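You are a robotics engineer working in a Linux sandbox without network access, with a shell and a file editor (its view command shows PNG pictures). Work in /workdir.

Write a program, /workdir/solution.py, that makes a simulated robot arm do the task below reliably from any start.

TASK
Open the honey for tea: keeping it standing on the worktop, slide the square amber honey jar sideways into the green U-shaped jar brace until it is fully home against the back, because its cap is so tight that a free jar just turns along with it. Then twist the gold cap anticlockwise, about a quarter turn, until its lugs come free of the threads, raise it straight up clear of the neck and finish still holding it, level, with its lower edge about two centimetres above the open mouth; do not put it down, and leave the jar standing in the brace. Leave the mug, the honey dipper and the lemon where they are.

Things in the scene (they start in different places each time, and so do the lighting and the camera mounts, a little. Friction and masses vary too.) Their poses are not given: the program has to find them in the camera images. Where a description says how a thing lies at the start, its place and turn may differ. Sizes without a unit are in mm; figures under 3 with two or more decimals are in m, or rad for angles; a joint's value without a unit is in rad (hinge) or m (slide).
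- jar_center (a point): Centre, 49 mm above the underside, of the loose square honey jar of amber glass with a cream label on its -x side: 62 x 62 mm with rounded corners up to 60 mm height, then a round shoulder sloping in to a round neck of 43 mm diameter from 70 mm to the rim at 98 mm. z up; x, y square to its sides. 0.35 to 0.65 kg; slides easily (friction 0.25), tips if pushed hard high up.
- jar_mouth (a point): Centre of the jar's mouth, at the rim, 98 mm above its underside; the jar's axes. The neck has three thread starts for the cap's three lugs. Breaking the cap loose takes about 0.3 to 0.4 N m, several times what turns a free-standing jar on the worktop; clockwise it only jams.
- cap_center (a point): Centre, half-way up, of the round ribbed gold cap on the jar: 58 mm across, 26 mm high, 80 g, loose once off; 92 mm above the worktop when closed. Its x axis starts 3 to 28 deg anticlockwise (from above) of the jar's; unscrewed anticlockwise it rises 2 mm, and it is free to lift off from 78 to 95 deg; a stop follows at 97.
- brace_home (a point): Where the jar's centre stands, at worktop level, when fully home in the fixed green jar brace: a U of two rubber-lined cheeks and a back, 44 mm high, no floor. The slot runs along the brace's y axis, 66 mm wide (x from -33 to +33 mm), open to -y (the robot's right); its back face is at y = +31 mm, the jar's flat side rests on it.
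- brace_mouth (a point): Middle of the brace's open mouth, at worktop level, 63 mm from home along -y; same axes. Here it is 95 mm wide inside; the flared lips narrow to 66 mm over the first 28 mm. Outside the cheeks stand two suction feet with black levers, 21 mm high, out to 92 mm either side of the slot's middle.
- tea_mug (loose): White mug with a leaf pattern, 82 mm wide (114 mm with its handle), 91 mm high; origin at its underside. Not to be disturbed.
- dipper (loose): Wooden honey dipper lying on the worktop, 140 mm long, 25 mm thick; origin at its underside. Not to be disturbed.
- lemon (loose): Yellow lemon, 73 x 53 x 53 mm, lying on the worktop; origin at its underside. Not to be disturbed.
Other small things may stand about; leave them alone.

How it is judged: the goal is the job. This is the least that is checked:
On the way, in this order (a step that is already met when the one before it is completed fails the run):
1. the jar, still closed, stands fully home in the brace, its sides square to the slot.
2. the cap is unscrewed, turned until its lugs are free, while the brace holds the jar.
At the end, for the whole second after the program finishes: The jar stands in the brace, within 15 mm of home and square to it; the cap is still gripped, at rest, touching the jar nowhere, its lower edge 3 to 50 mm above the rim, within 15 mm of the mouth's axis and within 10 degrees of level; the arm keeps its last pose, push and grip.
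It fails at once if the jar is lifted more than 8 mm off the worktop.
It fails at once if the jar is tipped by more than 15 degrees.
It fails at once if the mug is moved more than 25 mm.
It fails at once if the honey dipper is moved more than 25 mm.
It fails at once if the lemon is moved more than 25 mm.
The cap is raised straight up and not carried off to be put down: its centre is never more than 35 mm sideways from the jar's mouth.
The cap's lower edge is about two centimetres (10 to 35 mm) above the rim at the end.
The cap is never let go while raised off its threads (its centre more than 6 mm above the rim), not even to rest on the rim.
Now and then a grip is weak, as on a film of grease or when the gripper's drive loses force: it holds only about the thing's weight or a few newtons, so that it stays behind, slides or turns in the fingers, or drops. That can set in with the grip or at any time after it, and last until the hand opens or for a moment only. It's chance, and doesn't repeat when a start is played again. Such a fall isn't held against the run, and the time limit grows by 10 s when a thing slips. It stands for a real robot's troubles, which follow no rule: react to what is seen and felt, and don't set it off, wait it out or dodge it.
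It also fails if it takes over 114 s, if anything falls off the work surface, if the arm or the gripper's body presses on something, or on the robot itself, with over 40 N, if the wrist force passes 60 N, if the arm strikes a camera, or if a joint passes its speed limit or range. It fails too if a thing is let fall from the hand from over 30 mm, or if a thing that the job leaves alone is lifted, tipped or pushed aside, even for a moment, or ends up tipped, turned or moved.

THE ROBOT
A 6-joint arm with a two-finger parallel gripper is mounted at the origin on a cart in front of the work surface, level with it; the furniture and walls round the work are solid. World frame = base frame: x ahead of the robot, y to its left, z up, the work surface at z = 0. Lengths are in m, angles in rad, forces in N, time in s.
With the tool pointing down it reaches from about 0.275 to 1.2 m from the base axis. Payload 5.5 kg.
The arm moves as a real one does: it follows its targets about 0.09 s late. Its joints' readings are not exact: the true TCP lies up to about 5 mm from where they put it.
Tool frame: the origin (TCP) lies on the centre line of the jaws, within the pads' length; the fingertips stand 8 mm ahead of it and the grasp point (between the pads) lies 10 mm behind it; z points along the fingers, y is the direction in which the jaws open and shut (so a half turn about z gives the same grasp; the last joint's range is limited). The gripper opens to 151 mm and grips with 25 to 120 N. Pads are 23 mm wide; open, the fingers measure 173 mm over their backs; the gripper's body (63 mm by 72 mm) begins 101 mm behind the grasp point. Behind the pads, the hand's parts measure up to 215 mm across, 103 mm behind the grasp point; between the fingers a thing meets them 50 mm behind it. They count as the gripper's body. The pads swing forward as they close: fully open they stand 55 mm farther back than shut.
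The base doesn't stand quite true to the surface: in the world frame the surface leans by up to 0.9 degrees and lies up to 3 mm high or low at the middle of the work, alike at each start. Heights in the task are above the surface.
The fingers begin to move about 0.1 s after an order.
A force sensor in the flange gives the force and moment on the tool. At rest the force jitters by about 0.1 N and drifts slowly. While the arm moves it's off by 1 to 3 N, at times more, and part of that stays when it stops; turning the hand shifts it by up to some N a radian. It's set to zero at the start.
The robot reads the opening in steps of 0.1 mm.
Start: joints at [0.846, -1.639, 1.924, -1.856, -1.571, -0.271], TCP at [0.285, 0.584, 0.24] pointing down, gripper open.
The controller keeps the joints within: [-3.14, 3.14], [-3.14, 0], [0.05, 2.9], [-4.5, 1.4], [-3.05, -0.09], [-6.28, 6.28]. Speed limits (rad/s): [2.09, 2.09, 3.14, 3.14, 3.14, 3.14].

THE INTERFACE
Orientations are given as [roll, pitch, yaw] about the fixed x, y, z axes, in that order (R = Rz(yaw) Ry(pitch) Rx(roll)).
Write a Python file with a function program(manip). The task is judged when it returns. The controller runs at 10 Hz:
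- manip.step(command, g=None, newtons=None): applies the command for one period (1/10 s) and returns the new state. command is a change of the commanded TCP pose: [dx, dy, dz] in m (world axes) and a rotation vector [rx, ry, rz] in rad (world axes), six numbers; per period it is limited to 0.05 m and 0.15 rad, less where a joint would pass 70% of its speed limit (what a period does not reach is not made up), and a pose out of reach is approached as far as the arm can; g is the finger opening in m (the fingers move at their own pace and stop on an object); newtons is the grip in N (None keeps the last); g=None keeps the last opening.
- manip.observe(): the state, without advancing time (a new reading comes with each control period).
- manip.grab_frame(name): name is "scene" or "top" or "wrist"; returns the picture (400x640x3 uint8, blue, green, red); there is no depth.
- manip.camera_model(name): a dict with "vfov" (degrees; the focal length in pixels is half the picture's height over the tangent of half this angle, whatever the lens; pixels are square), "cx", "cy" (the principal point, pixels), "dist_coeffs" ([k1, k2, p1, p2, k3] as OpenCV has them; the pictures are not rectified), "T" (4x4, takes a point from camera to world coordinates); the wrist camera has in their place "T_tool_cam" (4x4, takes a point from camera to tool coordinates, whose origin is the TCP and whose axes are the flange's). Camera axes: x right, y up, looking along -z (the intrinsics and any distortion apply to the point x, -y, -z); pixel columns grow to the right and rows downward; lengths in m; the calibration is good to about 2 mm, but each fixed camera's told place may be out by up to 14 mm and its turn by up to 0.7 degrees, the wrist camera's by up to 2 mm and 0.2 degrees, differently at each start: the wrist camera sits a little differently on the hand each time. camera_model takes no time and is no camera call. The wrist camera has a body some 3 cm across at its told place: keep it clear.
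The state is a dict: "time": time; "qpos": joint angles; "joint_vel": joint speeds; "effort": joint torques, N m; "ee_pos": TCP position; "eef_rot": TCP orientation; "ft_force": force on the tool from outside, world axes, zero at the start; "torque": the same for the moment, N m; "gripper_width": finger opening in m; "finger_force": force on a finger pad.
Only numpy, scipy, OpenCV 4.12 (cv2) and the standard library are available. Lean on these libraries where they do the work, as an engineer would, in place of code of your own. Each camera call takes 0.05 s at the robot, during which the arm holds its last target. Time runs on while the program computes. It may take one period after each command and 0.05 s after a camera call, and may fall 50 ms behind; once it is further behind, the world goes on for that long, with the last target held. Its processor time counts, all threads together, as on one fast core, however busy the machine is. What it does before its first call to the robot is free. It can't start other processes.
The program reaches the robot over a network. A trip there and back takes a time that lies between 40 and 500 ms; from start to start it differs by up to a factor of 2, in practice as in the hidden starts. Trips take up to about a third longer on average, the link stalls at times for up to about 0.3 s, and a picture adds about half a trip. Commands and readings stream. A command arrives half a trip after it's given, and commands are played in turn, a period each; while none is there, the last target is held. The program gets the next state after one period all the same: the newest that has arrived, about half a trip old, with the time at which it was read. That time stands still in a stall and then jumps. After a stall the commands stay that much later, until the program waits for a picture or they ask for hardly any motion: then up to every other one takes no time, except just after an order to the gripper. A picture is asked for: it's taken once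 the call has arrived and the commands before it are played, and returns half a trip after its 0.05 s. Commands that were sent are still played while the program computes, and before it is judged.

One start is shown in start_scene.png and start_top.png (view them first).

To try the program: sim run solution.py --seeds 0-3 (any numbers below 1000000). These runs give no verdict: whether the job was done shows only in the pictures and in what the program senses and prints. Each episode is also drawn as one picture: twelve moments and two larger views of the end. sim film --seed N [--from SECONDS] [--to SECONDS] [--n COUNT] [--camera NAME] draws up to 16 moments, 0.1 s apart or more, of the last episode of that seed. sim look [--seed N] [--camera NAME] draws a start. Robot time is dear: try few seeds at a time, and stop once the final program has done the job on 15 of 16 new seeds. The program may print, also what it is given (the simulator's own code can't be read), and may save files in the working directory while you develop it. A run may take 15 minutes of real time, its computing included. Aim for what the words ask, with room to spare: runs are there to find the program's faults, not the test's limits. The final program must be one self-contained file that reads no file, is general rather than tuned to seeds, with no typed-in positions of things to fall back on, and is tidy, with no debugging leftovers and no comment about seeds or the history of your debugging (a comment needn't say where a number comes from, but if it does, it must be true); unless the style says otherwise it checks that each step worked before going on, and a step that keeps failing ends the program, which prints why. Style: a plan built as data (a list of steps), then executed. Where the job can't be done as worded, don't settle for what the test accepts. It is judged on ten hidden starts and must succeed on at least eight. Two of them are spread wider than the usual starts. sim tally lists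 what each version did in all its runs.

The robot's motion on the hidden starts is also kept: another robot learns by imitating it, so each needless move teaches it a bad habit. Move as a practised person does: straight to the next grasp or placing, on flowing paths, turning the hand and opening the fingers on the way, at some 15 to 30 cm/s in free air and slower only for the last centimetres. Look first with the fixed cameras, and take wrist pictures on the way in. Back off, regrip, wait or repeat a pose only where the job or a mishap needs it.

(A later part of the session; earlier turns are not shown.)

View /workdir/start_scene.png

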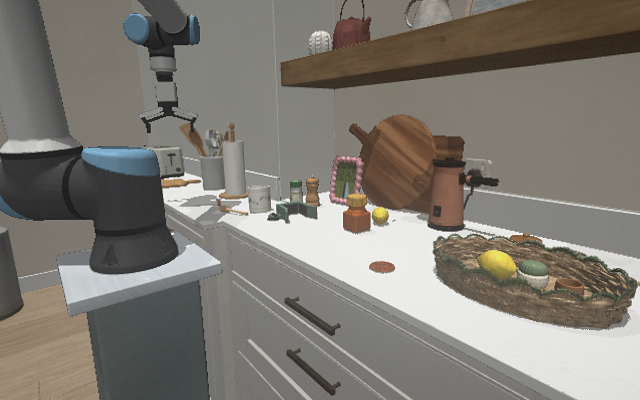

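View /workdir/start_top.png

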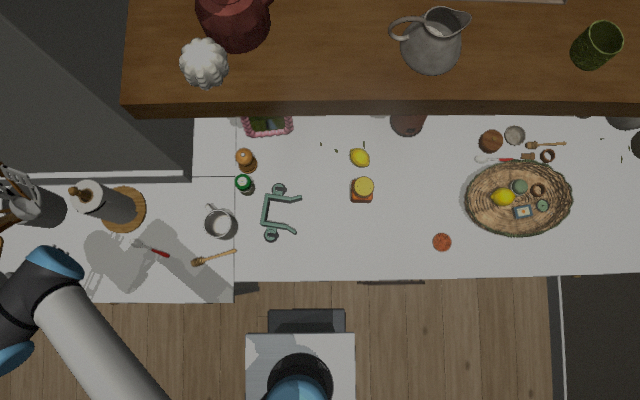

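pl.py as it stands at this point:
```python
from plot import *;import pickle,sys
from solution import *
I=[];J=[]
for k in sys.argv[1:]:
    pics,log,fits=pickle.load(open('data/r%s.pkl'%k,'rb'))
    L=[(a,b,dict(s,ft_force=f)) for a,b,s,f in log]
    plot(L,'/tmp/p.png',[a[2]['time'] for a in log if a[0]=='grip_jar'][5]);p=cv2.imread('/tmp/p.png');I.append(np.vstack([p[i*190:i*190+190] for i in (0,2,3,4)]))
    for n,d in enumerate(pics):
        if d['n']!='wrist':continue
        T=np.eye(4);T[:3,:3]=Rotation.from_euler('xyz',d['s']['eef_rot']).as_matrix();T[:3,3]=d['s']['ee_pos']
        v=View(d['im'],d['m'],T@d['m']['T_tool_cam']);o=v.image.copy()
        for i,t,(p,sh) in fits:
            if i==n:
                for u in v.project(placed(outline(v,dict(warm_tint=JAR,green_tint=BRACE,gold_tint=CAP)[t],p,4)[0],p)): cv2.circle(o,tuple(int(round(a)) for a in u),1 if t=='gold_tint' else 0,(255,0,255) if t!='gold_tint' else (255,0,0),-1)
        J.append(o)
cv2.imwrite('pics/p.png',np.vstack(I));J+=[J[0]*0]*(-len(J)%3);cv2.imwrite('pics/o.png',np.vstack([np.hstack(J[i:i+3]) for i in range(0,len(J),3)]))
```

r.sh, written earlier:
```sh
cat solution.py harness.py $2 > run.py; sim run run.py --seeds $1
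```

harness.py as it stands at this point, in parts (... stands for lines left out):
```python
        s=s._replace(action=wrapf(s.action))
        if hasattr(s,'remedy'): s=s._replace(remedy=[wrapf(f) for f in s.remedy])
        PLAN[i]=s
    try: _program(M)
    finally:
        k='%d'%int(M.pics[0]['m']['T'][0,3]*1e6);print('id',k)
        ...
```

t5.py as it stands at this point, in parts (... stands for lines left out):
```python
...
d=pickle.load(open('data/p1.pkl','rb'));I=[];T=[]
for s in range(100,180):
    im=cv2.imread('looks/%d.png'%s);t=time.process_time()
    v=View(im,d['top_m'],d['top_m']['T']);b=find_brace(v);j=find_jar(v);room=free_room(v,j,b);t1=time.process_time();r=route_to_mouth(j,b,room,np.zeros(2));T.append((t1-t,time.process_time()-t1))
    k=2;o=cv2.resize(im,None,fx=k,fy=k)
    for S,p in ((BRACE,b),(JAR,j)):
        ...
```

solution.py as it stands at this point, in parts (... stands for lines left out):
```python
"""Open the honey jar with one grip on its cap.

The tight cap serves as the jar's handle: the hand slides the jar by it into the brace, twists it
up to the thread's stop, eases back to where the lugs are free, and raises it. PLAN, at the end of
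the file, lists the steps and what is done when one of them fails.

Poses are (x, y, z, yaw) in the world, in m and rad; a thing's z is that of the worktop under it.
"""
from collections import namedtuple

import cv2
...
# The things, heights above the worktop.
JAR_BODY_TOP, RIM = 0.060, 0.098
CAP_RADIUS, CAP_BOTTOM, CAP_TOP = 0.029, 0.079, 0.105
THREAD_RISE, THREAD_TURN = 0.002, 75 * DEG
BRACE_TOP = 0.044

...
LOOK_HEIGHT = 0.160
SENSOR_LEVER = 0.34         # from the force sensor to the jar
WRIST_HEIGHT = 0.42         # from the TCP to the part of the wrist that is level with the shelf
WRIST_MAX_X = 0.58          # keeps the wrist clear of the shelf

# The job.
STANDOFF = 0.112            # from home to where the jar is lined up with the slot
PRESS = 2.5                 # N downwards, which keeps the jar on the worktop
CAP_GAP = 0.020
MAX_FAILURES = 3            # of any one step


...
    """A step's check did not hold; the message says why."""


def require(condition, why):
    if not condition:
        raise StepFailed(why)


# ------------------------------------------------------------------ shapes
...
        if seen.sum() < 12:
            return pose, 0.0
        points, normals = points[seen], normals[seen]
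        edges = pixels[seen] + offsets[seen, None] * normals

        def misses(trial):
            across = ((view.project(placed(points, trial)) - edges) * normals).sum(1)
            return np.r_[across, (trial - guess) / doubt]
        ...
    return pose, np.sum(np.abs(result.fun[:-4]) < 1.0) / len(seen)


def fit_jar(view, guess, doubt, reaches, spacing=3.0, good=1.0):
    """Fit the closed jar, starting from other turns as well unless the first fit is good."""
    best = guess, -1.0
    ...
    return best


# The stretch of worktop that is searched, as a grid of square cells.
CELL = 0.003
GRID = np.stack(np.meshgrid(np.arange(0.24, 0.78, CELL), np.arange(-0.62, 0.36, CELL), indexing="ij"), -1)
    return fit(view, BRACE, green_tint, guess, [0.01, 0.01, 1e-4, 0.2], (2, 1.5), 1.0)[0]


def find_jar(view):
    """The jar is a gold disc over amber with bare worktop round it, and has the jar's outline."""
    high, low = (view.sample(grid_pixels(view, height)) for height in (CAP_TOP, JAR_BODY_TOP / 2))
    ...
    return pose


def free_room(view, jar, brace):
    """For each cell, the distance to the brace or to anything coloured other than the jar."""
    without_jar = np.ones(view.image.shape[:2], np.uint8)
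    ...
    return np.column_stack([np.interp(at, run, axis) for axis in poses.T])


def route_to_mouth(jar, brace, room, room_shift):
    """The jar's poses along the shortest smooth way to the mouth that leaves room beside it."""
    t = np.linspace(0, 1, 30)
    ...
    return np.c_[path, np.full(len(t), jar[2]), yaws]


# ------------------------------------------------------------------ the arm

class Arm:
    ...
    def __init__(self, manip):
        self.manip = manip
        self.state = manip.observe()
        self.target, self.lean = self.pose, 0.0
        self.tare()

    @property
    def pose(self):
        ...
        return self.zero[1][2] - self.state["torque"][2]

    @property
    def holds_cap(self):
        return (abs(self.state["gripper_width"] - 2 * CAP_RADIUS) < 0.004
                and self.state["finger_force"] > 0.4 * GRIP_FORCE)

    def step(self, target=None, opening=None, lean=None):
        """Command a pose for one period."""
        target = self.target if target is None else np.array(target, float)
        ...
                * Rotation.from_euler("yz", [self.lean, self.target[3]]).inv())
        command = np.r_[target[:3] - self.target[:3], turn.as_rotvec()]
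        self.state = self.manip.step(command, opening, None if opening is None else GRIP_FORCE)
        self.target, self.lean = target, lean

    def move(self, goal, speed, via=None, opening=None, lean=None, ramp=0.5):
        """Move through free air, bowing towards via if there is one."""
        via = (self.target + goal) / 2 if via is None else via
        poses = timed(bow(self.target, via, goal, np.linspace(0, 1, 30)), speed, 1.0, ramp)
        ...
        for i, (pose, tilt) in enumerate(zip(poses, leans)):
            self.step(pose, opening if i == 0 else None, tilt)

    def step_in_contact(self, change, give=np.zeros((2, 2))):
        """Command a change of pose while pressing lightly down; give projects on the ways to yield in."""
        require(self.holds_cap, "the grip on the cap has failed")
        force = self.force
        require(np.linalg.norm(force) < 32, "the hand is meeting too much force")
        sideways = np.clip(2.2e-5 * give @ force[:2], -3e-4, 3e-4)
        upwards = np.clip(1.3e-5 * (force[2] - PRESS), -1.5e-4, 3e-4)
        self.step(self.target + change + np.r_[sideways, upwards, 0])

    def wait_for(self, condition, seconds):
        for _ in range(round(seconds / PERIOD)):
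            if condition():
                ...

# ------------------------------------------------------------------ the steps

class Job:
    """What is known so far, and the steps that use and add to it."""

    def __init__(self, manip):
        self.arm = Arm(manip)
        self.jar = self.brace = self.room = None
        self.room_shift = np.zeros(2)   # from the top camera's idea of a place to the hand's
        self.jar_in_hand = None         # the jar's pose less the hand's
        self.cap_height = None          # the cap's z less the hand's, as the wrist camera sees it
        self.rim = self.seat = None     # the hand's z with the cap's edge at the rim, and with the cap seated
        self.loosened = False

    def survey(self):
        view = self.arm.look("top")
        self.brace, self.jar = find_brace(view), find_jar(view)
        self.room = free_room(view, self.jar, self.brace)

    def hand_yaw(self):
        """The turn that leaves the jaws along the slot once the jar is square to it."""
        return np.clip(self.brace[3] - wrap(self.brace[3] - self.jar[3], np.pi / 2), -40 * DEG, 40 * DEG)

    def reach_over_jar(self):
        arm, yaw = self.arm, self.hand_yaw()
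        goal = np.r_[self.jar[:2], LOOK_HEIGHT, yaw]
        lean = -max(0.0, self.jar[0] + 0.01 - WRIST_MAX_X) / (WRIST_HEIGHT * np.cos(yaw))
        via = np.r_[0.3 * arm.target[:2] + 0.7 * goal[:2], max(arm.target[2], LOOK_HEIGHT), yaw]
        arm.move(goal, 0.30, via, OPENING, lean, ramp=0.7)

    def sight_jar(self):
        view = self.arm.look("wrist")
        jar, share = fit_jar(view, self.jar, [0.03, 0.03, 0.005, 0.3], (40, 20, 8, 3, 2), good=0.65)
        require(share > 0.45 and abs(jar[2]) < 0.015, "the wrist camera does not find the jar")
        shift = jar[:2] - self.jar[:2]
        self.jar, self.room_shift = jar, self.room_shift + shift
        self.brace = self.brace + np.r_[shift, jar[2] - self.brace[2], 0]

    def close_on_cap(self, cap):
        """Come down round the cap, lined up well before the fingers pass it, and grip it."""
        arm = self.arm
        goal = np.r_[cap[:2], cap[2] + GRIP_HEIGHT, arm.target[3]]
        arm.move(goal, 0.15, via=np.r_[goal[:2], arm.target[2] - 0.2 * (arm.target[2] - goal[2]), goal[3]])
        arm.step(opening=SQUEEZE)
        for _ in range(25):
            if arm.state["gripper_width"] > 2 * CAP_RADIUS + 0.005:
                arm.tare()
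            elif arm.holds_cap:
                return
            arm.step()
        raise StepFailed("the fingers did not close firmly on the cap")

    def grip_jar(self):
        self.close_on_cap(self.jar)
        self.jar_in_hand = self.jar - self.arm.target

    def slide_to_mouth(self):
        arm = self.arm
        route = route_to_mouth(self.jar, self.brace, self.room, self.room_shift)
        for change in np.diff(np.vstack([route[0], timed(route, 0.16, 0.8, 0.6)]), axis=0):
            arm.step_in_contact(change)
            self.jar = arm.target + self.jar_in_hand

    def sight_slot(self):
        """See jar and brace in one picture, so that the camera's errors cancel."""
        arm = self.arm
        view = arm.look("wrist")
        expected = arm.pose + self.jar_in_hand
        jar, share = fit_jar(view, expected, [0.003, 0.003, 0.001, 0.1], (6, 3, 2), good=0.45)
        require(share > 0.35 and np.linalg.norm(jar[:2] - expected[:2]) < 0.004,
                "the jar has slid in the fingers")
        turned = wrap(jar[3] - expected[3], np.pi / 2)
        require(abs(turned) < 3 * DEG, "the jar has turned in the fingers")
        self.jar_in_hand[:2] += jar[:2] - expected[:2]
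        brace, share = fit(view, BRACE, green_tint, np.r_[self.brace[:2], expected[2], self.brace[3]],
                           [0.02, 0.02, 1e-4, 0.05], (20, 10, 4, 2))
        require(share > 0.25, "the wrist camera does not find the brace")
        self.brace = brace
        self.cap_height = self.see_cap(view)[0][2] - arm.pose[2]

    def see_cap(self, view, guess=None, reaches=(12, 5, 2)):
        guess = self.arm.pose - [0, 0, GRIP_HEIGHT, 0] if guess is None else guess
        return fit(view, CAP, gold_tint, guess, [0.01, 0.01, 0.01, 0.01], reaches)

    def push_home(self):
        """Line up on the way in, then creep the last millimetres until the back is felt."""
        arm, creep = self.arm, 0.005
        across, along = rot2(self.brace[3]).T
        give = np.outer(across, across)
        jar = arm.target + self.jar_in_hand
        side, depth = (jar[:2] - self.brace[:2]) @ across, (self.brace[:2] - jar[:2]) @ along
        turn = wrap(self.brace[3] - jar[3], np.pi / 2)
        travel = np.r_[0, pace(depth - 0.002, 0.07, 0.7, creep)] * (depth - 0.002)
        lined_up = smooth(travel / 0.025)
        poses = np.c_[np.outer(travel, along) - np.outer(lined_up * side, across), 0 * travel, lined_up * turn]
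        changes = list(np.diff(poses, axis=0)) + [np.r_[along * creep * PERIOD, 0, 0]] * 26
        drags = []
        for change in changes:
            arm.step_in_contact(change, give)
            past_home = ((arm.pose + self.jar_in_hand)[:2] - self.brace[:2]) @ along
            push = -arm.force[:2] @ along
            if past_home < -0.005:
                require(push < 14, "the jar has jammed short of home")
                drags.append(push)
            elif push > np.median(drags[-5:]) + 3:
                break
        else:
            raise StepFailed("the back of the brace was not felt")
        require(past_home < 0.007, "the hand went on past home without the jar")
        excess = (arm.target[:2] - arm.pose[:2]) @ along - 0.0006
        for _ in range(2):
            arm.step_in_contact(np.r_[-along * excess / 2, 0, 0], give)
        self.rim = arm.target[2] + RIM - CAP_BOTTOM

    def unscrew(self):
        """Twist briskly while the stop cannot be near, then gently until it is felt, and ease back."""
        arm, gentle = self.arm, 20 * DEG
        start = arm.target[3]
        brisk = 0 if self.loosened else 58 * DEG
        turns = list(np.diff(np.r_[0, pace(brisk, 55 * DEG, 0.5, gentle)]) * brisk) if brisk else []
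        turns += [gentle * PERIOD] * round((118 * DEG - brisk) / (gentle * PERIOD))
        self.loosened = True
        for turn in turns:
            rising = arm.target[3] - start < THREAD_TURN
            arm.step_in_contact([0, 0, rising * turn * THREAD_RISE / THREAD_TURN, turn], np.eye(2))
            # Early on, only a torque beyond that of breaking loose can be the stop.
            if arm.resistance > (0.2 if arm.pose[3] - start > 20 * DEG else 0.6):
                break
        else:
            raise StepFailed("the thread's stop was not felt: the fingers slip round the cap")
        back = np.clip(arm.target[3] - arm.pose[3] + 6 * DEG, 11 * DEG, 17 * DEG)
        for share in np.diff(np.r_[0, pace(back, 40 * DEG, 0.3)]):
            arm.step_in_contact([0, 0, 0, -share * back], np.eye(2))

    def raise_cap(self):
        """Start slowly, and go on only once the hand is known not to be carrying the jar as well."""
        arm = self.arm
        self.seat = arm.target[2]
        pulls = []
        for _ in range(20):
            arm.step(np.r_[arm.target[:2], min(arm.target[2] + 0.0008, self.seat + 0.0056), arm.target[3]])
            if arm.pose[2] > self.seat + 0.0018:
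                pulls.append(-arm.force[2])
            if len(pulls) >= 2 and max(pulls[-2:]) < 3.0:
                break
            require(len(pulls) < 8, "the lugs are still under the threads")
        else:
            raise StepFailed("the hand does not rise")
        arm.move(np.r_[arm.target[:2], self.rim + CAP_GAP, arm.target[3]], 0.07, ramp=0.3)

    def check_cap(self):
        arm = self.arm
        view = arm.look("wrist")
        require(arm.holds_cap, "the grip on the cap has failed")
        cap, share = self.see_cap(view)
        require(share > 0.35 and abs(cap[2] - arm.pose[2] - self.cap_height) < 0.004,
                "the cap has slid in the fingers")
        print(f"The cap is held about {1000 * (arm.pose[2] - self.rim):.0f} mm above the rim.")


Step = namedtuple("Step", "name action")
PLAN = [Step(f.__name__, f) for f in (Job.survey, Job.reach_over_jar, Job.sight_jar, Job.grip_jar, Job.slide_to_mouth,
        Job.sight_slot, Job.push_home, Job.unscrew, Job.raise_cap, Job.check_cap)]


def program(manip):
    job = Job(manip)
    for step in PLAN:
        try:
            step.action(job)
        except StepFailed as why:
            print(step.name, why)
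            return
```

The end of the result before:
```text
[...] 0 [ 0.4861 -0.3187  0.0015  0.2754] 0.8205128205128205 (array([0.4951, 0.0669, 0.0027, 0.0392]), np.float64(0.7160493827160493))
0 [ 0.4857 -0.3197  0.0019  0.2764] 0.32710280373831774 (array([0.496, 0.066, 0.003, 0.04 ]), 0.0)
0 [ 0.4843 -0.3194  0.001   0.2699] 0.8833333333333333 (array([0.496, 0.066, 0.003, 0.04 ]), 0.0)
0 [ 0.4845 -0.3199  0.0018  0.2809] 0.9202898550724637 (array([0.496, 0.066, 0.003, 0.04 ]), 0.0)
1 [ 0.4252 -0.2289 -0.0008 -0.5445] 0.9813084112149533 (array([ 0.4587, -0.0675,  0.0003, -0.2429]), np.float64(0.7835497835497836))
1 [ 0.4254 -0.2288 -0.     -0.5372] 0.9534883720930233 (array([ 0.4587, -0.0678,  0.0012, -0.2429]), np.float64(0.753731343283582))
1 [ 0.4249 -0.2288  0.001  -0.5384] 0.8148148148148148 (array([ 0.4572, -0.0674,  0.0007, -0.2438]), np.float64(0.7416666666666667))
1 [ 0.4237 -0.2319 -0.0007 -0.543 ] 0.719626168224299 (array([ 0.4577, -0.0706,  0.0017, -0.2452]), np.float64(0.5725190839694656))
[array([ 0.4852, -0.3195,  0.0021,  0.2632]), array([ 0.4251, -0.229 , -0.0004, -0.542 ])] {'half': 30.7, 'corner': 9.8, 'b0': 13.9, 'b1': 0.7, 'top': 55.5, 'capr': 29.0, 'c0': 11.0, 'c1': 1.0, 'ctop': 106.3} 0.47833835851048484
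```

```bash
cd /workdir; python3 -c "
import pickle,numpy as np
np.set_printoptions(precision=2,suppress=True,linewidth=200)
p,l,f=pickle.load(open('data/r302685.pkl','rb'))
for t,c,s,F in l[-28:]: print(t,'%.2f'%s['time'],s['ee_pos']*1e3,F,'%.1f %.1f'%(s['gripper_width']*1e3,s['finger_force']))
"; sh r.sh 147 win.py
```

```text
reach_over_jar 4.13 [ 527.56 -241.49  195.83] [-0.18 -0.17 -0.43] 88.0 0.0
reach_over_jar 4.23 [ 535.71 -269.32  191.59] [-0.17 -0.18  0.3 ] 88.0 0.0
reach_over_jar 4.33 [ 543.19 -294.79  187.39] [-0.2  -0.21 -0.46] 88.0 0.0
reach_over_jar 4.43 [ 551.98 -324.76  182.03] [-0.21 -0.19 -0.17] 88.0 0.0
reach_over_jar 4.53 [ 559.83 -351.73  176.71] [-0.19 -0.24  0.84] 88.0 0.0
reach_over_jar 4.62 [ 565.78 -372.21  172.3 ] [-0.11 -0.47  0.14] 88.0 0.0
reach_over_jar 4.72 [ 571.73 -392.74  167.54] [-0.1  -0.77 -0.95] 88.0 0.0
grip_jar 5.33 [ 580.59 -423.08  159.99] [-0.22 -0.23  0.43] 88.0 0.0
grip_jar 5.39 [ 580.59 -423.06  159.99] [-0.22 -0.19  0.55] 88.0 0.0
grip_jar 5.48 [ 580.6  -423.06  159.99] [-0.23 -0.22  0.24] 88.0 0.0
grip_jar 5.55 [ 580.61 -423.08  160.04] [-0.23 -0.21  0.3 ] 88.0 0.0
grip_jar 5.72 [ 580.69 -423.02  159.83] [-0.22 -0.21  0.13] 88.0 0.0
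grip_jar 5.83 [ 581.27 -422.9   158.  ] [-0.26 -0.18  0.35] 88.0 0.0
grip_jar 5.91 [ 582.07 -422.64  154.69] [-0.31 -0.21  0.74] 88.0 0.0
grip_jar 6.04 [ 583.67 -421.99  143.77] [-0.22 -0.22  1.08] 88.0 0.0
grip_jar 6.11 [ 584.36 -421.7   136.17] [-0.21 -0.19  0.74] 88.0 0.0
grip_jar 6.22 [ 585.13 -421.25  122.42] [-0.17 -0.22  0.49] 88.0 0.0
grip_jar 6.32 [ 585.55 -420.97  109.59] [-0.2  -0.2  -0.24] 88.0 0.0
grip_jar 6.37 [ 585.63 -420.83  103.5 ] [-0.15 -0.23  0.94] 88.0 0.0
grip_jar 6.51 [ 585.7  -420.66   90.03] [-0.  0.  0.] 88.0 0.0
grip_jar 6.63 [ 585.71 -420.67   84.02] [-0.  0.  0.] 88.0 0.0
grip_jar 6.74 [ 585.75 -420.71   82.58] [-0.  0.  0.] 88.0 0.0
grip_jar 6.79 [ 585.81 -420.75   82.51] [-0.  0.  0.] 88.0 0.0
grip_jar 6.89 [ 585.86 -420.78   82.51] [-0.  0.  0.] 73.7 0.0
grip_jar 7.02 [ 586.04 -420.95   82.83] [-0.  0.  0.] 56.6 51.7
slide_to_mouth 7.12 [ 586.18 -421.12   82.99] [-1.19  1.89  7.66] 56.6 52.0
slide_to_mouth 7.22 [ 586.08 -421.07   82.89] [ 0.85 -0.17  4.57] 56.6 50.5
slide_to_mouth 7.34 [ 585.95 -420.95   82.69] [ 0.53 -0.55  3.12] 57.6 14.2
seed 147: ran (60.18 s, 0.07 s of it while the program computed)
  peaks (forces smoothed over 0.04 s; joint_speed as a share of its limit): {'wrist_N': 13.11, 'joint_speed': 0.34}
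  printed:
      fit sight_jar warm_tint [ 0.5858 -0.4208  0.0026  0.321 ] 0.99 [ 0.5806 -0.4231  0.16    0.3353]
      fit sight_slot warm_tint [ 0.4419 -0.1516  0.002   0.0141] 0.59 [ 0.4424 -0.1516  0.0838  0.0249]
      fit sight_slot green_tint [ 0.4388 -0.0387  0.0008  0.0191] 0.61 [ 0.4424 -0.1516  0.0838  0.0249]
      fit sight_slot gold_tint [ 0.4423 -0.1524  0.0032  0.0254] 0.70 [ 0.4424 -0.1516  0.0838  0.0249]
    48.0 -0.01 [-0.3 -0.6  4.4] [-4.5 -5.9 -5.7] 0.08496426568234715
    51.0 -0.01 [-0.1 -0.5  3.3] [-4.9 -5.8 -5.8] 0.08521077062770624
    54.0 -0.01 [-0.5 -0.4  2.6] [-4.9 -6.  -6.3] 0.0852604764593515
    57.0 -0.02 [-0.1  0.1  2.3] [-3.6 -4.7 -4.7] 0.08531382921765743
    60.0 -0.03 [-0.3 -0.5  3.1] [-1.8 -1.3 -1.1] 0.0853684365707691
    63.0 -0.03 [0.3 0.4 2.9] [-0.9 -0.9 -1. ] 0.08542220834685987
    66.0 -0.01 [0.2 0.2 2.7] [-1.1 -0.8 -1.4] 0.08546998691494162
    69.0 -0.02 [ 0.1 -0.2  2.5] [-0.7 -0.6 -1.2] 0.08550270960749655
    72.0 -0.04 [ 0.  -0.2  2.9] [-0.7 -0.7 -0.9] 0.08548678284886173
    75.0 0.02 [ 1.1 -1.1  1.7] [-1.1 -1.  -1. ] 0.08549152535935904
    78.0 0.14 [ 1.7 -4.   0.8] [-1.8 -1.4 -1.5] 0.0854623273569652
    81.0 0.31 [ 4.7 -4.8  1.3] [-2.3 -2.2 -2.1] 0.08543004391249563
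    id 302685
seed 147 drawn, picture: /workdir/pics/film_22_147.png
1 run
```

```bash
cd /workdir; python3 - <<'E'
s=open('solution.py').read()
def rep(a,b):
    global s
    assert s.count(a)==1,a
    s=s.replace(a,b)
def between(a,b,new):
    global s
    i=s.index(a);j=s.index(b,i) if b else len(s)
    s=s[:i]+new+s[j:]
rep('''The tight cap serves as the jar's handle: the hand slides the jar by it into the brace, twists it
up to the thread's stop, eases back to where the lugs are free, and raises it. PLAN, at the end of
the file, lists the steps and what is done when one of them fails.
''','''The cap serves as the jar's handle: the hand slides the jar by it into the brace, twists it up to
the thread's stop, eases back to where the lugs are free, and raises it. PLAN, at the end of the
file, lists the steps and what is done when one of them fails.
''')
rep("import namedtuple","import Counter, namedtuple")
rep("THREAD_RISE, THREAD_TURN = 0.002, 75 * DEG","THREAD_RISE, THREAD_PITCH = 0.002, 0.0012   # in all, and per radian")
rep("WRIST_MAX_X = 0.58 ","WRIST_MAX_X = 0.585")
rep("STANDOFF = 0.112            # from home to where the jar is lined up with the slot","STANDOFFS = 0.112, 0.098    # from home to where the jar may be lined up with the slot")
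rep("MAX_FAILURES = 3 ","MAX_FAILURES = 4 ")
rep('''def require(condition, why):
    if not condition:
        raise StepFailed(why)
''','''class Slipped(StepFailed):
    """The cap is no longer held firmly where it was gripped."""


def require(condition, why, failure=StepFailed):
    if not condition:
        raise failure(why)
''')
between("        def misses(trial):","def fit_jar",'''        scale = max(0.5, reach / 4)

        def misses(trial):
            across = ((view.project(placed(points, trial)) - edges) * normals).sum(1)
            robust = np.sign(across) * scale * np.sqrt(np.log1p((across / scale) ** 2))
            return np.r_[robust, (trial - guess) / doubt]

        result = least_squares(misses, pose, x_scale=[1e-3, 1e-3, 1e-3, 1e-2], max_nfev=8, ftol=1e-3)
        pose = result.x
    return pose, np.sum(np.abs(result.fun[:-4]) < 0.65) / len(seen)


''')
rep("        edges = pixels[seen] + offsets[seen, None] * normals\n\n","        edges = pixels[seen] + offsets[seen, None] * normals\n")
between("def find_jar(view):","def free_room",'''def likely_jars(view):
    """Rough poses, each with its likeness, of gold discs over amber with bare worktop round them."""
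    high, low = (view.sample(grid_pixels(view, height)) for height in (CAP_TOP, JAR_BODY_TOP / 2))
    gold = disc_mean(in_range(high, (17, 34), (70, 240)), CAP_RADIUS)
    amber = disc_mean(in_range(low, (5, 17), (80, 255)), 0.042)
    bare = disc_mean(in_range(low, (0, 180), (0, 60)), 0.065, 0.055)
    likeness = gold * np.minimum(amber / 0.15, 1) * bare
    floor, found = max(0.1, 0.6 * likeness.max()), []
    while likeness.max() > floor and len(found) < 3:
        _, peak, _, (col, row) = cv2.minMaxLoc(likeness)
        found.append((np.r_[GRID[row, col], 0, 0], peak))
        cv2.circle(likeness, (col, row), 18, 0, -1)
    return found


def find_jar(view):
    best = 0.0, None
    for guess, likeness in likely_jars(view):
        pose, share = fit_jar(view, guess, [0.01, 0.01, 1e-4, 1], (3, 2, 1.5), spacing=1.0)
        best = max(best, (likeness * share ** 2, pose), key=lambda found: found[0])
    require(best[0] > 0.1, "the jar is not in the top picture")
    return best[1]


''')
between("def route_to_mouth","# ------------------------------------------------------------------ the arm",'''def mouth_point(brace, standoff):
    return brace[:2] - standoff * rot2(brace[3])[:, 1]


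def squaring_turn(jar, brace):
    """The turn that squares the jar to the slot: clockwise, which keeps the cap shut, unless it is slight."""
    slide = np.linalg.norm(jar[:2] - mouth_point(brace, STANDOFFS[0]))
    slight = np.interp(slide, [0.08, 0.25], [6 * DEG, 15 * DEG])
    return slight - (slight - (brace[3] - jar[3])) % (np.pi / 2)


def route_to_mouth(jar, brace, turn, room, room_shift):
    """The jar's poses along the shortest smooth way to the mouth that leaves room beside it."""
    t = np.linspace(0, 1, 30)
    angles = np.linspace(0, 2 * np.pi, 24, endpoint=False)
    around = np.c_[np.cos(angles), np.sin(angles)]
    corners = BODY[0][np.argmax(BODY[0][:, :2] @ around.T, axis=0), :2]
    edge = np.vstack([corners, (corners + np.roll(corners, 1, axis=0)) / 2])
    yaws = jar[3] + turn * t
    footprints = np.array([edge @ rot2(yaw).T for yaw in yaws])
    bends = [np.zeros(2)] + [size * way for size in (0.025, 0.05, 0.08, 0.13, 0.2) for way in around[::2]]
    options = []
    for standoff in STANDOFFS:
        end = mouth_point(brace, standoff)
        for bend in bends:
            path = bow(jar[:2], (jar[:2] + end) / 2 + bend, end, t)
            cells = (path[:, None] + footprints - room_shift - GRID[0, 0]) / CELL
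            gaps = map_coordinates(room, cells.T, order=1).min(0)
            wanted = np.minimum(0.022, np.minimum(gaps[0] + 0.05 * t, 0.012 + 0.05 * t[::-1]))
            length = np.linalg.norm(np.diff(path, axis=0), axis=1).sum()
            options.append((length + 0.02 * np.linalg.norm(bend) + 12 * (wanted - gaps).max(), path, gaps))
    _, path, gaps = min(options, key=lambda option: option[0])
    require(gaps.min() >= min(0.001, gaps[0]), "there is no free way from the jar to the brace")
    return np.c_[path, np.full(len(t), jar[2]), yaws]


''')
rep("        self.target, self.lean = self.pose, 0.0\n","        self.target, self.lean = self.pose, 0.0\n        self.last_held = None   # the latest pose at which the cap was felt to be held firmly\n")
between("    @property\n    def holds_cap","    def step(self",'''    @property
    def spans_cap(self):
        return abs(self.state["gripper_width"] - 2 * CAP_RADIUS) < 0.004

    @property
    def holds_cap(self):
        return self.spans_cap and self.state["finger_force"] > 0.4 * GRIP_FORCE

''')
rep("        self.target, self.lean = target, lean\n","        self.target, self.lean = target, lean\n        if self.holds_cap:\n            self.last_held = self.pose\n")
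rep('''        require(self.holds_cap, "the grip on the cap has failed")
        force = self.force''','''        require(self.holds_cap, "the grip on the cap has failed", Slipped)
        force = self.force''')
rep('''    def step_in_contact(self, change, give=np.zeros((2, 2))):
        """Command a change of pose while pressing lightly down; give projects on the ways to yield in."""''','''    def step_in_contact(self, change, give=np.zeros((2, 2))):
        """Change the pose while pressing lightly down and yielding in the directions give projects on."""''')
between("    def wait_for(","    def look(",'''    def open(self):
        self.step(opening=OPENING)
        for _ in range(25):
            if self.state["gripper_width"] > OPENING - 0.012:
                return
            self.step()
        raise StepFailed("the fingers do not open")

''')
between("class Job:",None,'''class Job:
    """What is known so far, the steps of the job, and the remedies for their failures."""

    def __init__(self, manip):
        self.arm = Arm(manip)
        self.jar = self.brace = self.room = None
        self.room_shift = None      # from where the top camera puts a thing to where the hand finds it
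        self.turn = None            # that squares the jar to the slot
        self.jar_in_hand = None     # the jar's pose less the hand's
        self.cap_in_hand = None     # the cap's z less the hand's
        self.cap_closed = None      # the cap's z on the closed jar at home
        self.brisk_turn = 52 * DEG  # how far the cap can be turned without fear of the stop
        self.tight_turn = 30 * DEG  # how far the torque of breaking it loose may last

    # The steps.

    def survey(self):
        view = self.arm.look("top")
        self.brace, self.jar = find_brace(view), find_jar(view)
        self.room = free_room(view, self.jar, self.brace)
        self.turn = squaring_turn(self.jar, self.brace)

    def reach_over_jar(self):
        """Arrive turned so that the jaws lie along the slot once the jar is square to it."""
        arm, yaw = self.arm, self.brace[3] - self.turn
        overhang = max(0.0, self.jar[0] + 0.01 - WRIST_MAX_X)
        if overhang and yaw > 55 * DEG:     # with the jaws along x, leaning would not move the wrist back
            yaw = max(yaw, 125 * DEG)
        goal = np.r_[self.jar[:2], LOOK_HEIGHT, yaw]
        via = np.r_[0.3 * arm.target[:2] + 0.7 * goal[:2], LOOK_HEIGHT + 0.03, yaw]
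        arm.move(goal, 0.30, via, OPENING, lean=-overhang / (WRIST_HEIGHT * np.cos(yaw)), ramp=0.7)

    def sight_jar(self):
        view, doubt = self.arm.look("wrist"), [0.03, 0.03, 0.005, 0.3]
        jar, share = fit_jar(view, self.jar, doubt, (40, 20, 8, 3, 2), good=0.7)
        if share < 0.7:
            others = [fit_jar(view, np.r_[guess[:2], self.jar[2:]], doubt, (16, 8, 3, 2), good=0.7)
                      for guess, _ in likely_jars(view)]
            jar, share = max([(jar, share)] + others, key=lambda found: found[1])
        require(share > 0.45 and abs(jar[2]) < 0.015, "the wrist camera does not find the jar")
        if self.room_shift is None:
            self.room_shift = jar[:2] - self.jar[:2]
            self.brace = self.brace + np.r_[self.room_shift, jar[2], 0]
            self.turn += wrap(self.brace[3] - jar[3] - self.turn, np.pi / 2)
        else:
            self.turn = squaring_turn(jar, self.brace)
        self.jar = jar

    def grip_jar(self):
        self.close_on_cap(self.jar)
        self.jar_in_hand = self.jar - self.arm.target

    def slide_to_mouth(self):
        route = route_to_mouth(self.jar, self.brace, self.turn, self.room, self.room_shift)
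        for change in np.diff(np.vstack([route[0], timed(route, 0.16, 1.0, 0.6)]), axis=0):
            self.arm.step_in_contact(change)

    def sight_slot(self):
        """See the jar and the brace in one picture, so that the camera's errors cancel."""
        arm = self.arm
        view = arm.look("wrist")
        require(arm.holds_cap, "the grip on the cap has failed", Slipped)
        expected = arm.pose + self.jar_in_hand
        jar, share = fit_jar(view, expected, [0.003, 0.003, 0.0003, 0.1], (6, 3, 2), good=0.55)
        require(share > 0.35 and np.linalg.norm(jar[:2] - expected[:2]) < 0.004,
                "the jar has slid in the fingers", Slipped)
        turned = wrap(jar[3] - expected[3], np.pi / 2)
        require(abs(turned) < 6 * DEG, "the jar has turned in the fingers", Slipped)
        # The picture from above gave the jar's turn more exactly, so a slight difference is ignored.
        self.jar_in_hand += np.r_[jar[:2] - expected[:2], 0, turned if abs(turned) > 1.5 * DEG else 0]
        guess = np.r_[self.brace[:2], expected[2], self.brace[3]]
        brace, share = fit(view, BRACE, green_tint, guess, [0.02, 0.02, 0.001, 0.05], (20, 10, 4, 2))
        require(share > 0.25, "the wrist camera does not find the brace")
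        self.brace = brace
        self.cap_in_hand = self.see_held_cap(view)[2] - arm.pose[2]

    def push_home(self):
        """Line up on the way in, then creep the last millimetres until the back is felt."""
        arm, creep = self.arm, 0.0045
        across, along = rot2(self.brace[3]).T
        give = np.outer(across, across)

        def past_home(hand):
            return ((hand + self.jar_in_hand)[:2] - self.brace[:2]) @ along

        jar = arm.target + self.jar_in_hand
        side, turn = (self.brace[:2] - jar[:2]) @ across, wrap(self.brace[3] - jar[3], np.pi / 2)
        length = max(-past_home(arm.target) - 0.0015, 0.0005)
        travel = np.r_[0, pace(length, 0.07, 0.7, creep)] * length
        lined_up = smooth(travel / 0.025)
        poses = np.c_[np.outer(travel, along) + np.outer(lined_up * side, across), 0 * travel, lined_up * turn]
        changes, creep_from = list(np.diff(poses, axis=0)), past_home(arm.target) + length
        drags = [2.5]
        for _ in range(len(changes) + 60):
            # Readings come late: the creep keeps only a little ahead of the latest.
            lead = past_home(arm.target) - max(past_home(arm.pose), creep_from)
            advance = np.r_[along * np.clip(0.0026 - lead, 0, creep * PERIOD), 0, 0]
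            arm.step_in_contact(changes.pop(0) if changes else advance, give)
            push = -arm.force[:2] @ along
            require(past_home(arm.pose) < 0.008, "the hand has gone on past home without the jar", Slipped)
            if past_home(arm.pose) < -0.004:
                require(push < 14, "the jar has jammed short of home")
                drags.append(push)
            elif push > max(np.median(drags[-5:]) + 3, 6):
                break
        else:
            raise StepFailed("the back of the brace was not felt")
        excess = past_home(arm.target) - past_home(arm.pose) + 0.0002
        for _ in range(2):
            arm.step_in_contact(np.r_[-along * excess / 2, 0, 0], give)
        self.cap_closed = arm.target[2] + self.cap_in_hand

    def unscrew(self):
        """Twist briskly while the stop cannot be near, then gently until it is felt, and ease back."""
        arm, gentle = self.arm, 10 * DEG
        start, brisk, tight = arm.target[3], self.brisk_turn, self.tight_turn
        self.brisk_turn = self.tight_turn = 0.0
        turns = list(np.diff(np.r_[0, pace(brisk, 55 * DEG, 0.5, gentle)]) * brisk) if brisk else []
        running = [0.1]
        for _ in range(150):
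            lead = arm.target[3] - max(arm.pose[3], start + brisk)
            turn = turns.pop(0) if turns else np.clip(5.5 * DEG - lead, 0, gentle * PERIOD)
            rising = arm.target[2] + self.cap_in_hand < self.cap_closed + THREAD_RISE
            arm.step_in_contact([0, 0, rising * turn * THREAD_PITCH, turn], np.eye(2))
            turned = arm.pose[3] - start
            require(turned < 105 * DEG, "there is no stop to be felt: the fingers slip round the cap", Slipped)
            if arm.resistance > (0.55 if turned < tight else np.median(running[-12:]) + 0.1):
                break
            running.append(arm.resistance)
        else:
            raise StepFailed("the hand does not turn")
        back = min(arm.target[3] - arm.pose[3] + 6 * DEG, 15 * DEG)
        for share in np.diff(np.r_[0, pace(back, 40 * DEG, 0.3)]):
            arm.step_in_contact([0, 0, 0, -share * back], np.eye(2))

    def raise_cap(self):
        """Start slowly, and go on only once the hand is felt not to be lifting the jar as well."""
        arm, pulls = self.arm, []
        start = arm.target.copy()
        for count in range(1, 25):
            require(arm.holds_cap, "the grip on the cap has failed", Slipped)
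            arm.step(start + [0, 0, min(0.0006 * count, 0.0045), 0])
            if arm.pose[2] > start[2] + 0.0012:
                pulls.append(-arm.force[2])
            if len(pulls) >= 2 and max(pulls[-2:]) < 2.8:
                break
        else:
            self.tight_turn = 12 * DEG
            raise StepFailed("the lugs are still under the threads")
        arm.move(arm.target + [0, 0, CAP_GAP - self.gap(arm.target), 0], 0.07, ramp=0.3)

    def check_cap(self):
        arm = self.arm
        view = arm.look("wrist")
        require(arm.holds_cap, "the grip on the cap has failed", Slipped)
        cap = self.see_held_cap(view)
        slid = cap[2] - arm.pose[2] - self.cap_in_hand
        require(-0.003 < slid < 0.006 and np.linalg.norm(cap[:2] - arm.pose[:2]) < 0.005,
                "the cap has slid in the fingers", Slipped)
        print(f"Done: the cap is held {1000 * (self.gap(arm.pose) + slid):.0f} mm above the rim.")

    # The remedies.

    def let_go(self):
        if self.jar_in_hand is not None:
            self.jar = self.arm.last_held + self.jar_in_hand
            self.jar_in_hand = None
        self.arm.open()

    def hover(self):
        """Go up for a clear view of the place where the jar should be."""
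        self.rise_clear()
        self.arm.move(np.r_[self.jar[:2], self.arm.target[2] + 0.015, self.arm.target[3]], 0.2)

    def back_out(self):
        arm = self.arm
        end = np.r_[mouth_point(self.brace, STANDOFFS[0]) - self.jar_in_hand[:2], arm.target[2:]]
        for pose in timed(np.array([arm.target, end]), 0.07, 1.0):
            arm.step(pose)

    def seat_cap(self):
        """Lower a cap that is still between the fingers on to its threads, where it may be let go."""
        arm, seated = self.arm, self.cap_closed + THREAD_RISE
        view = arm.look("wrist")
        if not arm.spans_cap:
            return
        self.cap_in_hand = self.see_held_cap(view)[2] - arm.pose[2]
        if self.gap(arm.target) > 0.004:
            arm.move(arm.target - [0, 0, self.gap(arm.target) - 0.002, 0], 0.07, ramp=0.3)
        feel_from = arm.target[2]
        for _ in range(100):
            if not arm.spans_cap:
                return
            if arm.force[2] > 4 or arm.pose[2] + self.cap_in_hand < seated - 0.001:
                break
            lead = min(arm.pose[2], feel_from) - arm.target[2]
            sideways = np.clip(2.2e-5 * arm.force[:2], -3e-4, 3e-4)
            arm.step(arm.target + np.r_[sideways, -np.clip(0.003 - lead, 0, 0.0007), 0])
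        arm.step(np.r_[arm.target[:2], arm.pose[2], arm.target[3]])
        require(arm.pose[2] + self.cap_in_hand < seated + 0.006, "the cap does not go back on its threads")

    def regrip_cap(self):
        """Open the hand, see where the cap is, and grip it afresh; the jar is in the brace or its mouth."""
        arm = self.arm
        standing = np.r_[arm.last_held[:2], self.brace[2], 0]
        arm.open()
        if arm.target[3] > 140 * DEG:
            arm.move(arm.target - [0, 0, 0, np.pi / 2], 0.2)
        cap, share = see_cap(arm.look("wrist"), standing)
        if share < 0.45:
            self.jar = standing
            self.hover()
            cap, share = see_cap(arm.look("wrist"), standing)
        require(share > 0.35, "the wrist camera does not find the cap")
        self.close_on_cap(cap)
        self.jar_in_hand[:2] = cap[:2] - arm.target[:2]
        self.cap_in_hand = cap[2] - arm.target[2]

    # What the steps and remedies share.

    def gap(self, hand):
        """The height of the held cap's lower edge above the rim."""
        return hand[2] + self.cap_in_hand - self.cap_closed + CAP_BOTTOM - RIM

    def see_held_cap(self, view):
        cap, share = see_cap(view, self.arm.pose - [0, 0, GRIP_HEIGHT, 0])
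        require(share > 0.3, "the cap is not seen level between the fingers", Slipped)
        return cap

    def rise_clear(self):
        target = self.arm.target
        if target[2] < LOOK_HEIGHT - 0.02:
            self.arm.move(np.r_[target[:2], LOOK_HEIGHT - 0.015, target[3]], 0.2)

    def close_on_cap(self, cap):
        """Come down round the cap, lined up before the fingers pass it, and grip it."""
        arm = self.arm
        goal = np.r_[cap[:2], cap[2] + GRIP_HEIGHT, arm.target[3]]
        if np.linalg.norm(goal[:2] - arm.target[:2]) > 0.012:
            self.rise_clear()
        if np.linalg.norm(goal[:2] - arm.target[:2]) > 0.04:
            arm.move(np.r_[goal[:2], arm.target[2:]], 0.2)
        arm.move(goal, 0.15, via=np.r_[goal[:2], 0.8 * arm.target[2] + 0.2 * goal[2], goal[3]])
        arm.step(opening=SQUEEZE)
        for _ in range(16):
            if arm.state["gripper_width"] > 2 * CAP_RADIUS + 0.005:
                arm.tare()
            elif arm.holds_cap:
                return
            arm.step()
        raise Slipped("the fingers did not close firmly on the cap")


# ------------------------------------------------------------------ the plan

# A remedy is a list of actions, and the step from which the plan then goes on.
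Remedy = namedtuple("Remedy", "actions resume")
Step = namedtuple("Step", "action if_failed if_slipped", defaults=(None, None))

RETAKE_JAR = Remedy([Job.let_go], Job.sight_jar)
RETAKE_CAP = Remedy([Job.seat_cap, Job.regrip_cap], Job.raise_cap)
TWIST_AGAIN = Remedy([Job.regrip_cap], Job.unscrew)

PLAN = [
    Step(Job.survey, if_failed=Remedy([], Job.survey)),
    Step(Job.reach_over_jar),
    Step(Job.sight_jar, if_failed=Remedy([Job.hover], Job.sight_jar)),
    Step(Job.grip_jar, if_slipped=RETAKE_JAR),
    Step(Job.slide_to_mouth, if_failed=RETAKE_JAR, if_slipped=RETAKE_JAR),
    Step(Job.sight_slot, if_failed=Remedy([], Job.sight_slot), if_slipped=RETAKE_JAR),
    Step(Job.push_home, if_failed=Remedy([Job.back_out], Job.sight_slot),
         if_slipped=Remedy([Job.regrip_cap], Job.push_home)),
    Step(Job.unscrew, if_failed=TWIST_AGAIN, if_slipped=TWIST_AGAIN),
    Step(Job.raise_cap, if_failed=Remedy([Job.seat_cap, Job.regrip_cap], Job.unscrew), if_slipped=RETAKE_CAP),
    Step(Job.check_cap, if_slipped=RETAKE_CAP),
]


def attempt(job, action):
    """Do one action; returns its failure, if any."""
    try:
        action(job)
    except StepFailed as failure:
        print(f"{action.__name__}: {failure}")
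        return failure
    return None


def program(manip):
    job, failures, index = Job(manip), Counter(), 0
    while index < len(PLAN):
        step = PLAN[index]
        failure = attempt(job, step.action)
        if failure is None:
            index += 1
            continue
        failures[index] += 1
        remedy = step.if_slipped if isinstance(failure, Slipped) else step.if_failed
        if remedy is None or failures[index] >= MAX_FAILURES:
            print(f"Giving up at {step.action.__name__}: {failure}.")
            return
        for action in remedy.actions:
            if attempt(job, action) is not None:
                break
        index = [entry.action for entry in PLAN].index(remedy.resume)
''')
rep('''# The stretch of worktop''','''def see_cap(view, guess):
    """Fit the cap alone; its z is that of the worktop plus however far it has been raised."""
    return fit(view, CAP, gold_tint, guess, [0.02, 0.02, 0.02, 0.01], (30, 12, 5, 2))


# The stretch of worktop''')
open('solution.py','w').write(s)
h=open('harness.py').read()
i=h.index("    def wrapf");j=h.index("    try: _program")
h=h[:i]+'''    _att=attempt
    def att(job,action):
        M.tag=action.__name__;M.job=job;n=len(M.log);r=_att(job,action);a=job.arm;L=M.log[n:]
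        if L:
            F=np.array([l[3] for l in L]);x=''
            if M.tag=='push_home': d=((a.pose+job.jar_in_hand)[:2]-job.brace[:2])@rot2(job.brace[3]);x='home %s'%(d*1e3).round(1)
            if M.tag=='unscrew': x='turn max %.0f end %.0f'%((max(l[1][3] for l in L)-L[0][1][3])/DEG,(a.target[3]-L[0][1][3])/DEG)
            if M.tag=='slide_to_mouth': x='turn %.0f'%(job.turn/DEG)
            if M.tag!='reach_over_jar': print('  %s t=%.1f Fxy %.1f Fz %.1f..%.1f Mz %.2f'%(M.tag,a.state['time'],np.linalg.norm(F[:,:2],axis=1).max(),F[:,2].min(),F[:,2].max(),max(a.zero[1][2]-l[2]['torque'][2] for l in L)),x)
        return r
    globals()['attempt']=att
'''+h[j:]
open('harness.py','w').write(h)
E
sed -i 's/route_to_mouth(j,b,room/route_to_mouth(j,b,squaring_turn(j,b),room/' t5.py; OMP_NUM_THREADS=1 python3 t5.py
cat > t8.py <<'E'
from solution import *
import pickle,glob,time
np.set_printoptions(precision=4,suppress=True)
rng=np.random.default_rng(0)
class A: pass
for f in glob.glob('data/r*.pkl'):
    pics,log,fits=pickle.load(open(f,'rb'))
    for n,d in enumerate(pics):
        if d['tag'] not in('sight_jar','sight_slot'):continue
        T=np.eye(4);T[:3,:3]=Rotation.from_euler('xyz',d['s']['eef_rot']).as_matrix();T[:3,3]=d['s']['ee_pos']
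        v=View(d['im'],d['m'],T@d['m']['T_tool_cam']);E=[];t=time.process_time()
        ref=max([r for i,tt,r in fits if i==n and tt==('warm_tint' if d['tag']=='sight_jar' else 'green_tint')] or [(None,0)],key=lambda r:r[1])[0]
        if ref is None: continue
        for k in range(15):
            a=rng.uniform(0,7)
            if d['tag']=='sight_jar':
                j=Job.__new__(Job);j.arm=A();j.arm.look=lambda c:v;j.room_shift=0;j.brace=np.zeros(4);j.jar=ref*[1,1,0,1]+[.032*np.cos(a),.032*np.sin(a),0,rng.normal()*.1]
                try: j.sight_jar();e=j.jar-ref
                except StepFailed: e=np.ones(4)
            else: e=fit(v,BRACE,green_tint,ref+[.01*np.cos(a),.01*np.sin(a),0.002,rng.normal()*.03],[0.02, 0.02, 0.001, 0.05], (20, 10, 4, 2))[0]-ref
            e[3]=wrap(e[3],np.pi/2);E.append(e)
        print(f,d['tag'],np.abs(E).max(0),(time.process_time()-t)/15)
E
OMP_NUM_THREADS=1 python3 t8.py
```

```bash
cd /workdir; sh r.sh 147,173,102,168 | tee out.txt; python3 pl.py $(awk '$1=="id"{print $2}' out.txt)
```

```text
[0.226 0.026] [0.    0.    0.    0.    0.    0.    0.    0.    0.    0.    0.    0.
 0.    0.    0.    0.    0.    0.    0.    0.    0.    0.    0.    0.
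 0.    0.    0.    0.    0.    0.    0.    0.    0.    0.    0.    0.
 0.    0.    0.    0.    0.    0.    0.    0.    0.    0.    0.    0.
 0.    0.012 0.012 0.012 0.012 0.012 0.012 0.012 0.012 0.012 0.012 0.012
 0.012 0.012 0.012 0.012 0.012 0.025 0.025 0.025 0.025 0.025 0.025 0.025
 0.025 0.025 0.025 0.025 0.04  0.04  0.04  0.065]
data/r299897.pkl sight_jar [0.0001 0.     0.0002 0.0019] 0.03579634293333333
data/r302685.pkl sight_jar [0.     0.     0.0001 0.0011] 0.033732212133333335
data/r302685.pkl sight_slot [0.0001 0.0004 0.0005 0.0005] 0.03834042053333332
data/r289763.pkl sight_jar [0.0001 0.     0.0002 0.0026] 0.03631495013333333
data/r289763.pkl sight_slot [0.0002 0.0004 0.0006 0.0005] 0.03983243280000002
```

```text
seed 147: ran (26.07 s, 0.18 s of it while the program computed)
  peaks (forces smoothed over 0.04 s; joint_speed as a share of its limit): {'wrist_N': 11.07, 'joint_speed': 0.33}
  printed:
      fit sight_jar warm_tint [ 0.5857 -0.4208  0.0025  0.3221] 0.98 [ 0.5806 -0.4231  0.16    0.3352]
      grip_jar t=7.0 Fxy 0.3 Fz 0.0..1.6 Mz 0.01 
    slide_to_mouth: the grip on the cap has failed
      slide_to_mouth t=7.3 Fxy 2.2 Fz -0.1..7.8 Mz 0.05 turn -18
      let_go t=8.0 Fxy 2.3 Fz -0.3..0.9 Mz 0.03 
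      fit sight_jar warm_tint [ 0.5828 -0.4143  0.0024  0.4062] 0.78 [ 0.5818 -0.4133  0.0826  0.3266]
      grip_jar t=9.7 Fxy 0.1 Fz -0.4..0.0 Mz 0.03 
      slide_to_mouth t=12.2 Fxy 3.1 Fz 0.5..6.3 Mz 0.07 turn -23
      fit sight_slot warm_tint [ 0.4422 -0.1517  0.0034 -0.0098] 0.54 [ 0.4423 -0.1515  0.0835 -0.0691]
      fit sight_slot warm_tint [ 0.4425 -0.1524  0.0036  0.4266] 0.33 [ 0.4423 -0.1515  0.0835 -0.0691]
      fit sight_slot warm_tint [ 0.4425 -0.1524  0.0036 -0.4865] 0.32 [ 0.4423 -0.1515  0.0835 -0.0691]
      fit sight_slot green_tint [ 0.4389 -0.0389  0.0014  0.0186] 0.62 [ 0.4423 -0.1515  0.0835 -0.0691]
      fit sight_slot gold_tint [ 0.4421 -0.1523  0.0032 -0.0689] 0.71 [ 0.4423 -0.1515  0.0835 -0.0691]
      push_home t=16.9 Fxy 8.4 Fz 1.5..7.6 Mz 0.07 home [1.1 2.5]
      unscrew t=22.5 Fxy 13.3 Fz 0.4..4.9 Mz 0.33 turn max 84 end 73
      raise_cap t=24.1 Fxy 5.3 Fz -1.6..2.4 Mz -0.00 
      fit check_cap gold_tint [ 0.4412 -0.0389  0.0418  1.2243] 0.72 [ 0.4405 -0.0385  0.1225  1.2239]
    Done: the cap is held 20 mm above the rim.
    id 302685
seed 173: ran (24.62 s, 0.08 s of it while the program computed)
  peaks (forces smoothed over 0.04 s; joint_speed as a share of its limit): {'wrist_N': 10.04, 'joint_speed': 0.35}
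  printed:
      fit sight_jar warm_tint [ 0.4974 -0.2248  0.0061  0.4305] 0.98 [ 0.4889 -0.2213  0.16    0.4432]
      grip_jar t=7.0 Fxy 0.1 Fz -0.4..0.9 Mz 0.03 
    slide_to_mouth: the grip on the cap has failed
      slide_to_mouth t=7.3 Fxy 4.9 Fz -0.9..12.9 Mz 0.02 turn -26
      let_go t=8.2 Fxy 2.7 Fz -0.9..0.6 Mz 0.03 
      fit sight_jar warm_tint [ 0.4944 -0.2089  0.0062  0.4641] 0.83 [ 0.4937 -0.2069  0.0863  0.3895]
      grip_jar t=10.3 Fxy 7.3 Fz -0.4..4.4 Mz 0.01 
      slide_to_mouth t=11.8 Fxy 5.5 Fz -1.0..11.9 Mz 0.02 turn -28
      fit sight_slot warm_tint [ 0.4662 -0.0743  0.0067 -0.0429] 0.63 [ 0.4663 -0.0733  0.0868 -0.1003]
      fit sight_slot green_tint [ 0.4674  0.0422  0.004  -0.0207] 0.48 [ 0.4663 -0.0733  0.0868 -0.1003]
      fit sight_slot gold_tint [ 0.4655 -0.0745  0.0059 -0.1004] 0.73 [ 0.4663 -0.0733  0.0868 -0.1003]
      push_home t=17.0 Fxy 8.7 Fz 2.4..4.2 Mz 0.04 home [1.1 2.5]
      unscrew t=20.2 Fxy 10.8 Fz 0.1..4.0 Mz 0.34 turn max 62 end 51
      raise_cap t=22.2 Fxy 7.4 Fz -2.3..2.8 Mz 0.11 
      fit check_cap gold_tint [0.4697 0.042  0.0448 0.7996] 0.72 [0.4692 0.0433 0.1257 0.7996]
    Done: the cap is held 20 mm above the rim.
    id 289763
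seed 102: ran (21.3 s, 0.17 s of it while the program computed)
  peaks (forces smoothed over 0.04 s; joint_speed as a share of its limit): {'wrist_N': 10.78, 'joint_speed': 0.34}
  printed:
      fit sight_jar warm_tint [ 0.5123 -0.2887  0.0031  0.3095] 0.96 [ 0.5245 -0.2772  0.16    0.2943]
      grip_jar t=6.7 Fxy 6.6 Fz -0.1..4.4 Mz 0.00 
      slide_to_mouth t=8.0 Fxy 3.5 Fz 0.1..5.9 Mz -0.01 turn -26
      fit sight_slot warm_tint [ 0.4942 -0.1935  0.0037 -0.1102] 0.58 [ 0.4942 -0.1936  0.0837 -0.1644]
      fit sight_slot green_tint [ 0.5093 -0.0818  0.0012 -0.1477] 0.62 [ 0.4942 -0.1936  0.0837 -0.1644]
      fit sight_slot gold_tint [ 0.4938 -0.1938  0.0032 -0.1644] 0.68 [ 0.4942 -0.1936  0.0837 -0.1644]
      push_home t=12.7 Fxy 7.9 Fz 1.8..4.3 Mz -0.01 home [0.8 2.7]
      unscrew t=17.6 Fxy 12.9 Fz -0.8..4.7 Mz 0.55 turn max 77 end 66
      raise_cap t=19.2 Fxy 4.9 Fz -1.5..2.3 Mz 0.03 
      fit check_cap gold_tint [ 0.5102 -0.0816  0.0418  0.96  ] 0.68 [ 0.5103 -0.0812  0.1225  0.9607]
    Done: the cap is held 20 mm above the rim.
    id 324686
seed 168: ran (21.13 s, 0.18 s of it while the program computed)
  peaks (forces smoothed over 0.04 s; joint_speed as a share of its limit): {'wrist_N': 10.31, 'joint_speed': 0.42}
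  printed:
      fit sight_jar warm_tint [ 0.3954 -0.2704  0.0035  0.464 ] 0.92 [ 0.3883 -0.268   0.16    0.4585]
      grip_jar t=6.9 Fxy 3.1 Fz -0.2..2.4 Mz 0.01 
      slide_to_mouth t=8.5 Fxy 4.9 Fz -4.8..8.8 Mz 0.01 turn -16
      fit sight_slot warm_tint [ 0.5105 -0.2475  0.0035  0.2074] 0.60 [ 0.5098 -0.2462  0.0835  0.1802]
      fit sight_slot green_tint [ 0.489  -0.1328  0.0021  0.1837] 0.59 [ 0.5098 -0.2462  0.0835  0.1802]
      fit sight_slot gold_tint [ 0.5107 -0.248   0.0039  0.1801] 0.74 [ 0.5098 -0.2462  0.0835  0.1802]
      push_home t=13.8 Fxy 9.0 Fz -2.2..4.4 Mz 0.01 home [0.4 3.1]
      unscrew t=17.1 Fxy 12.1 Fz 0.7..4.9 Mz 0.40 turn max 63 end 52
      raise_cap t=18.9 Fxy 7.1 Fz -2.0..3.5 Mz 0.10 
      fit check_cap gold_tint [ 0.4908 -0.1314  0.0432  1.0801] 0.80 [ 0.4887 -0.1312  0.1222  1.0805]
    Done: the cap is held 21 mm above the rim.
    id 284227
seed 102 drawn, picture: /workdir/pics/film_26_102.png
seed 147 drawn, picture: /workdir/pics/film_26_147.png
seed 168 drawn, picture: /workdir/pics/film_26_168.png
seed 173 drawn, picture: /workdir/pics/film_26_173.png
4 run
```

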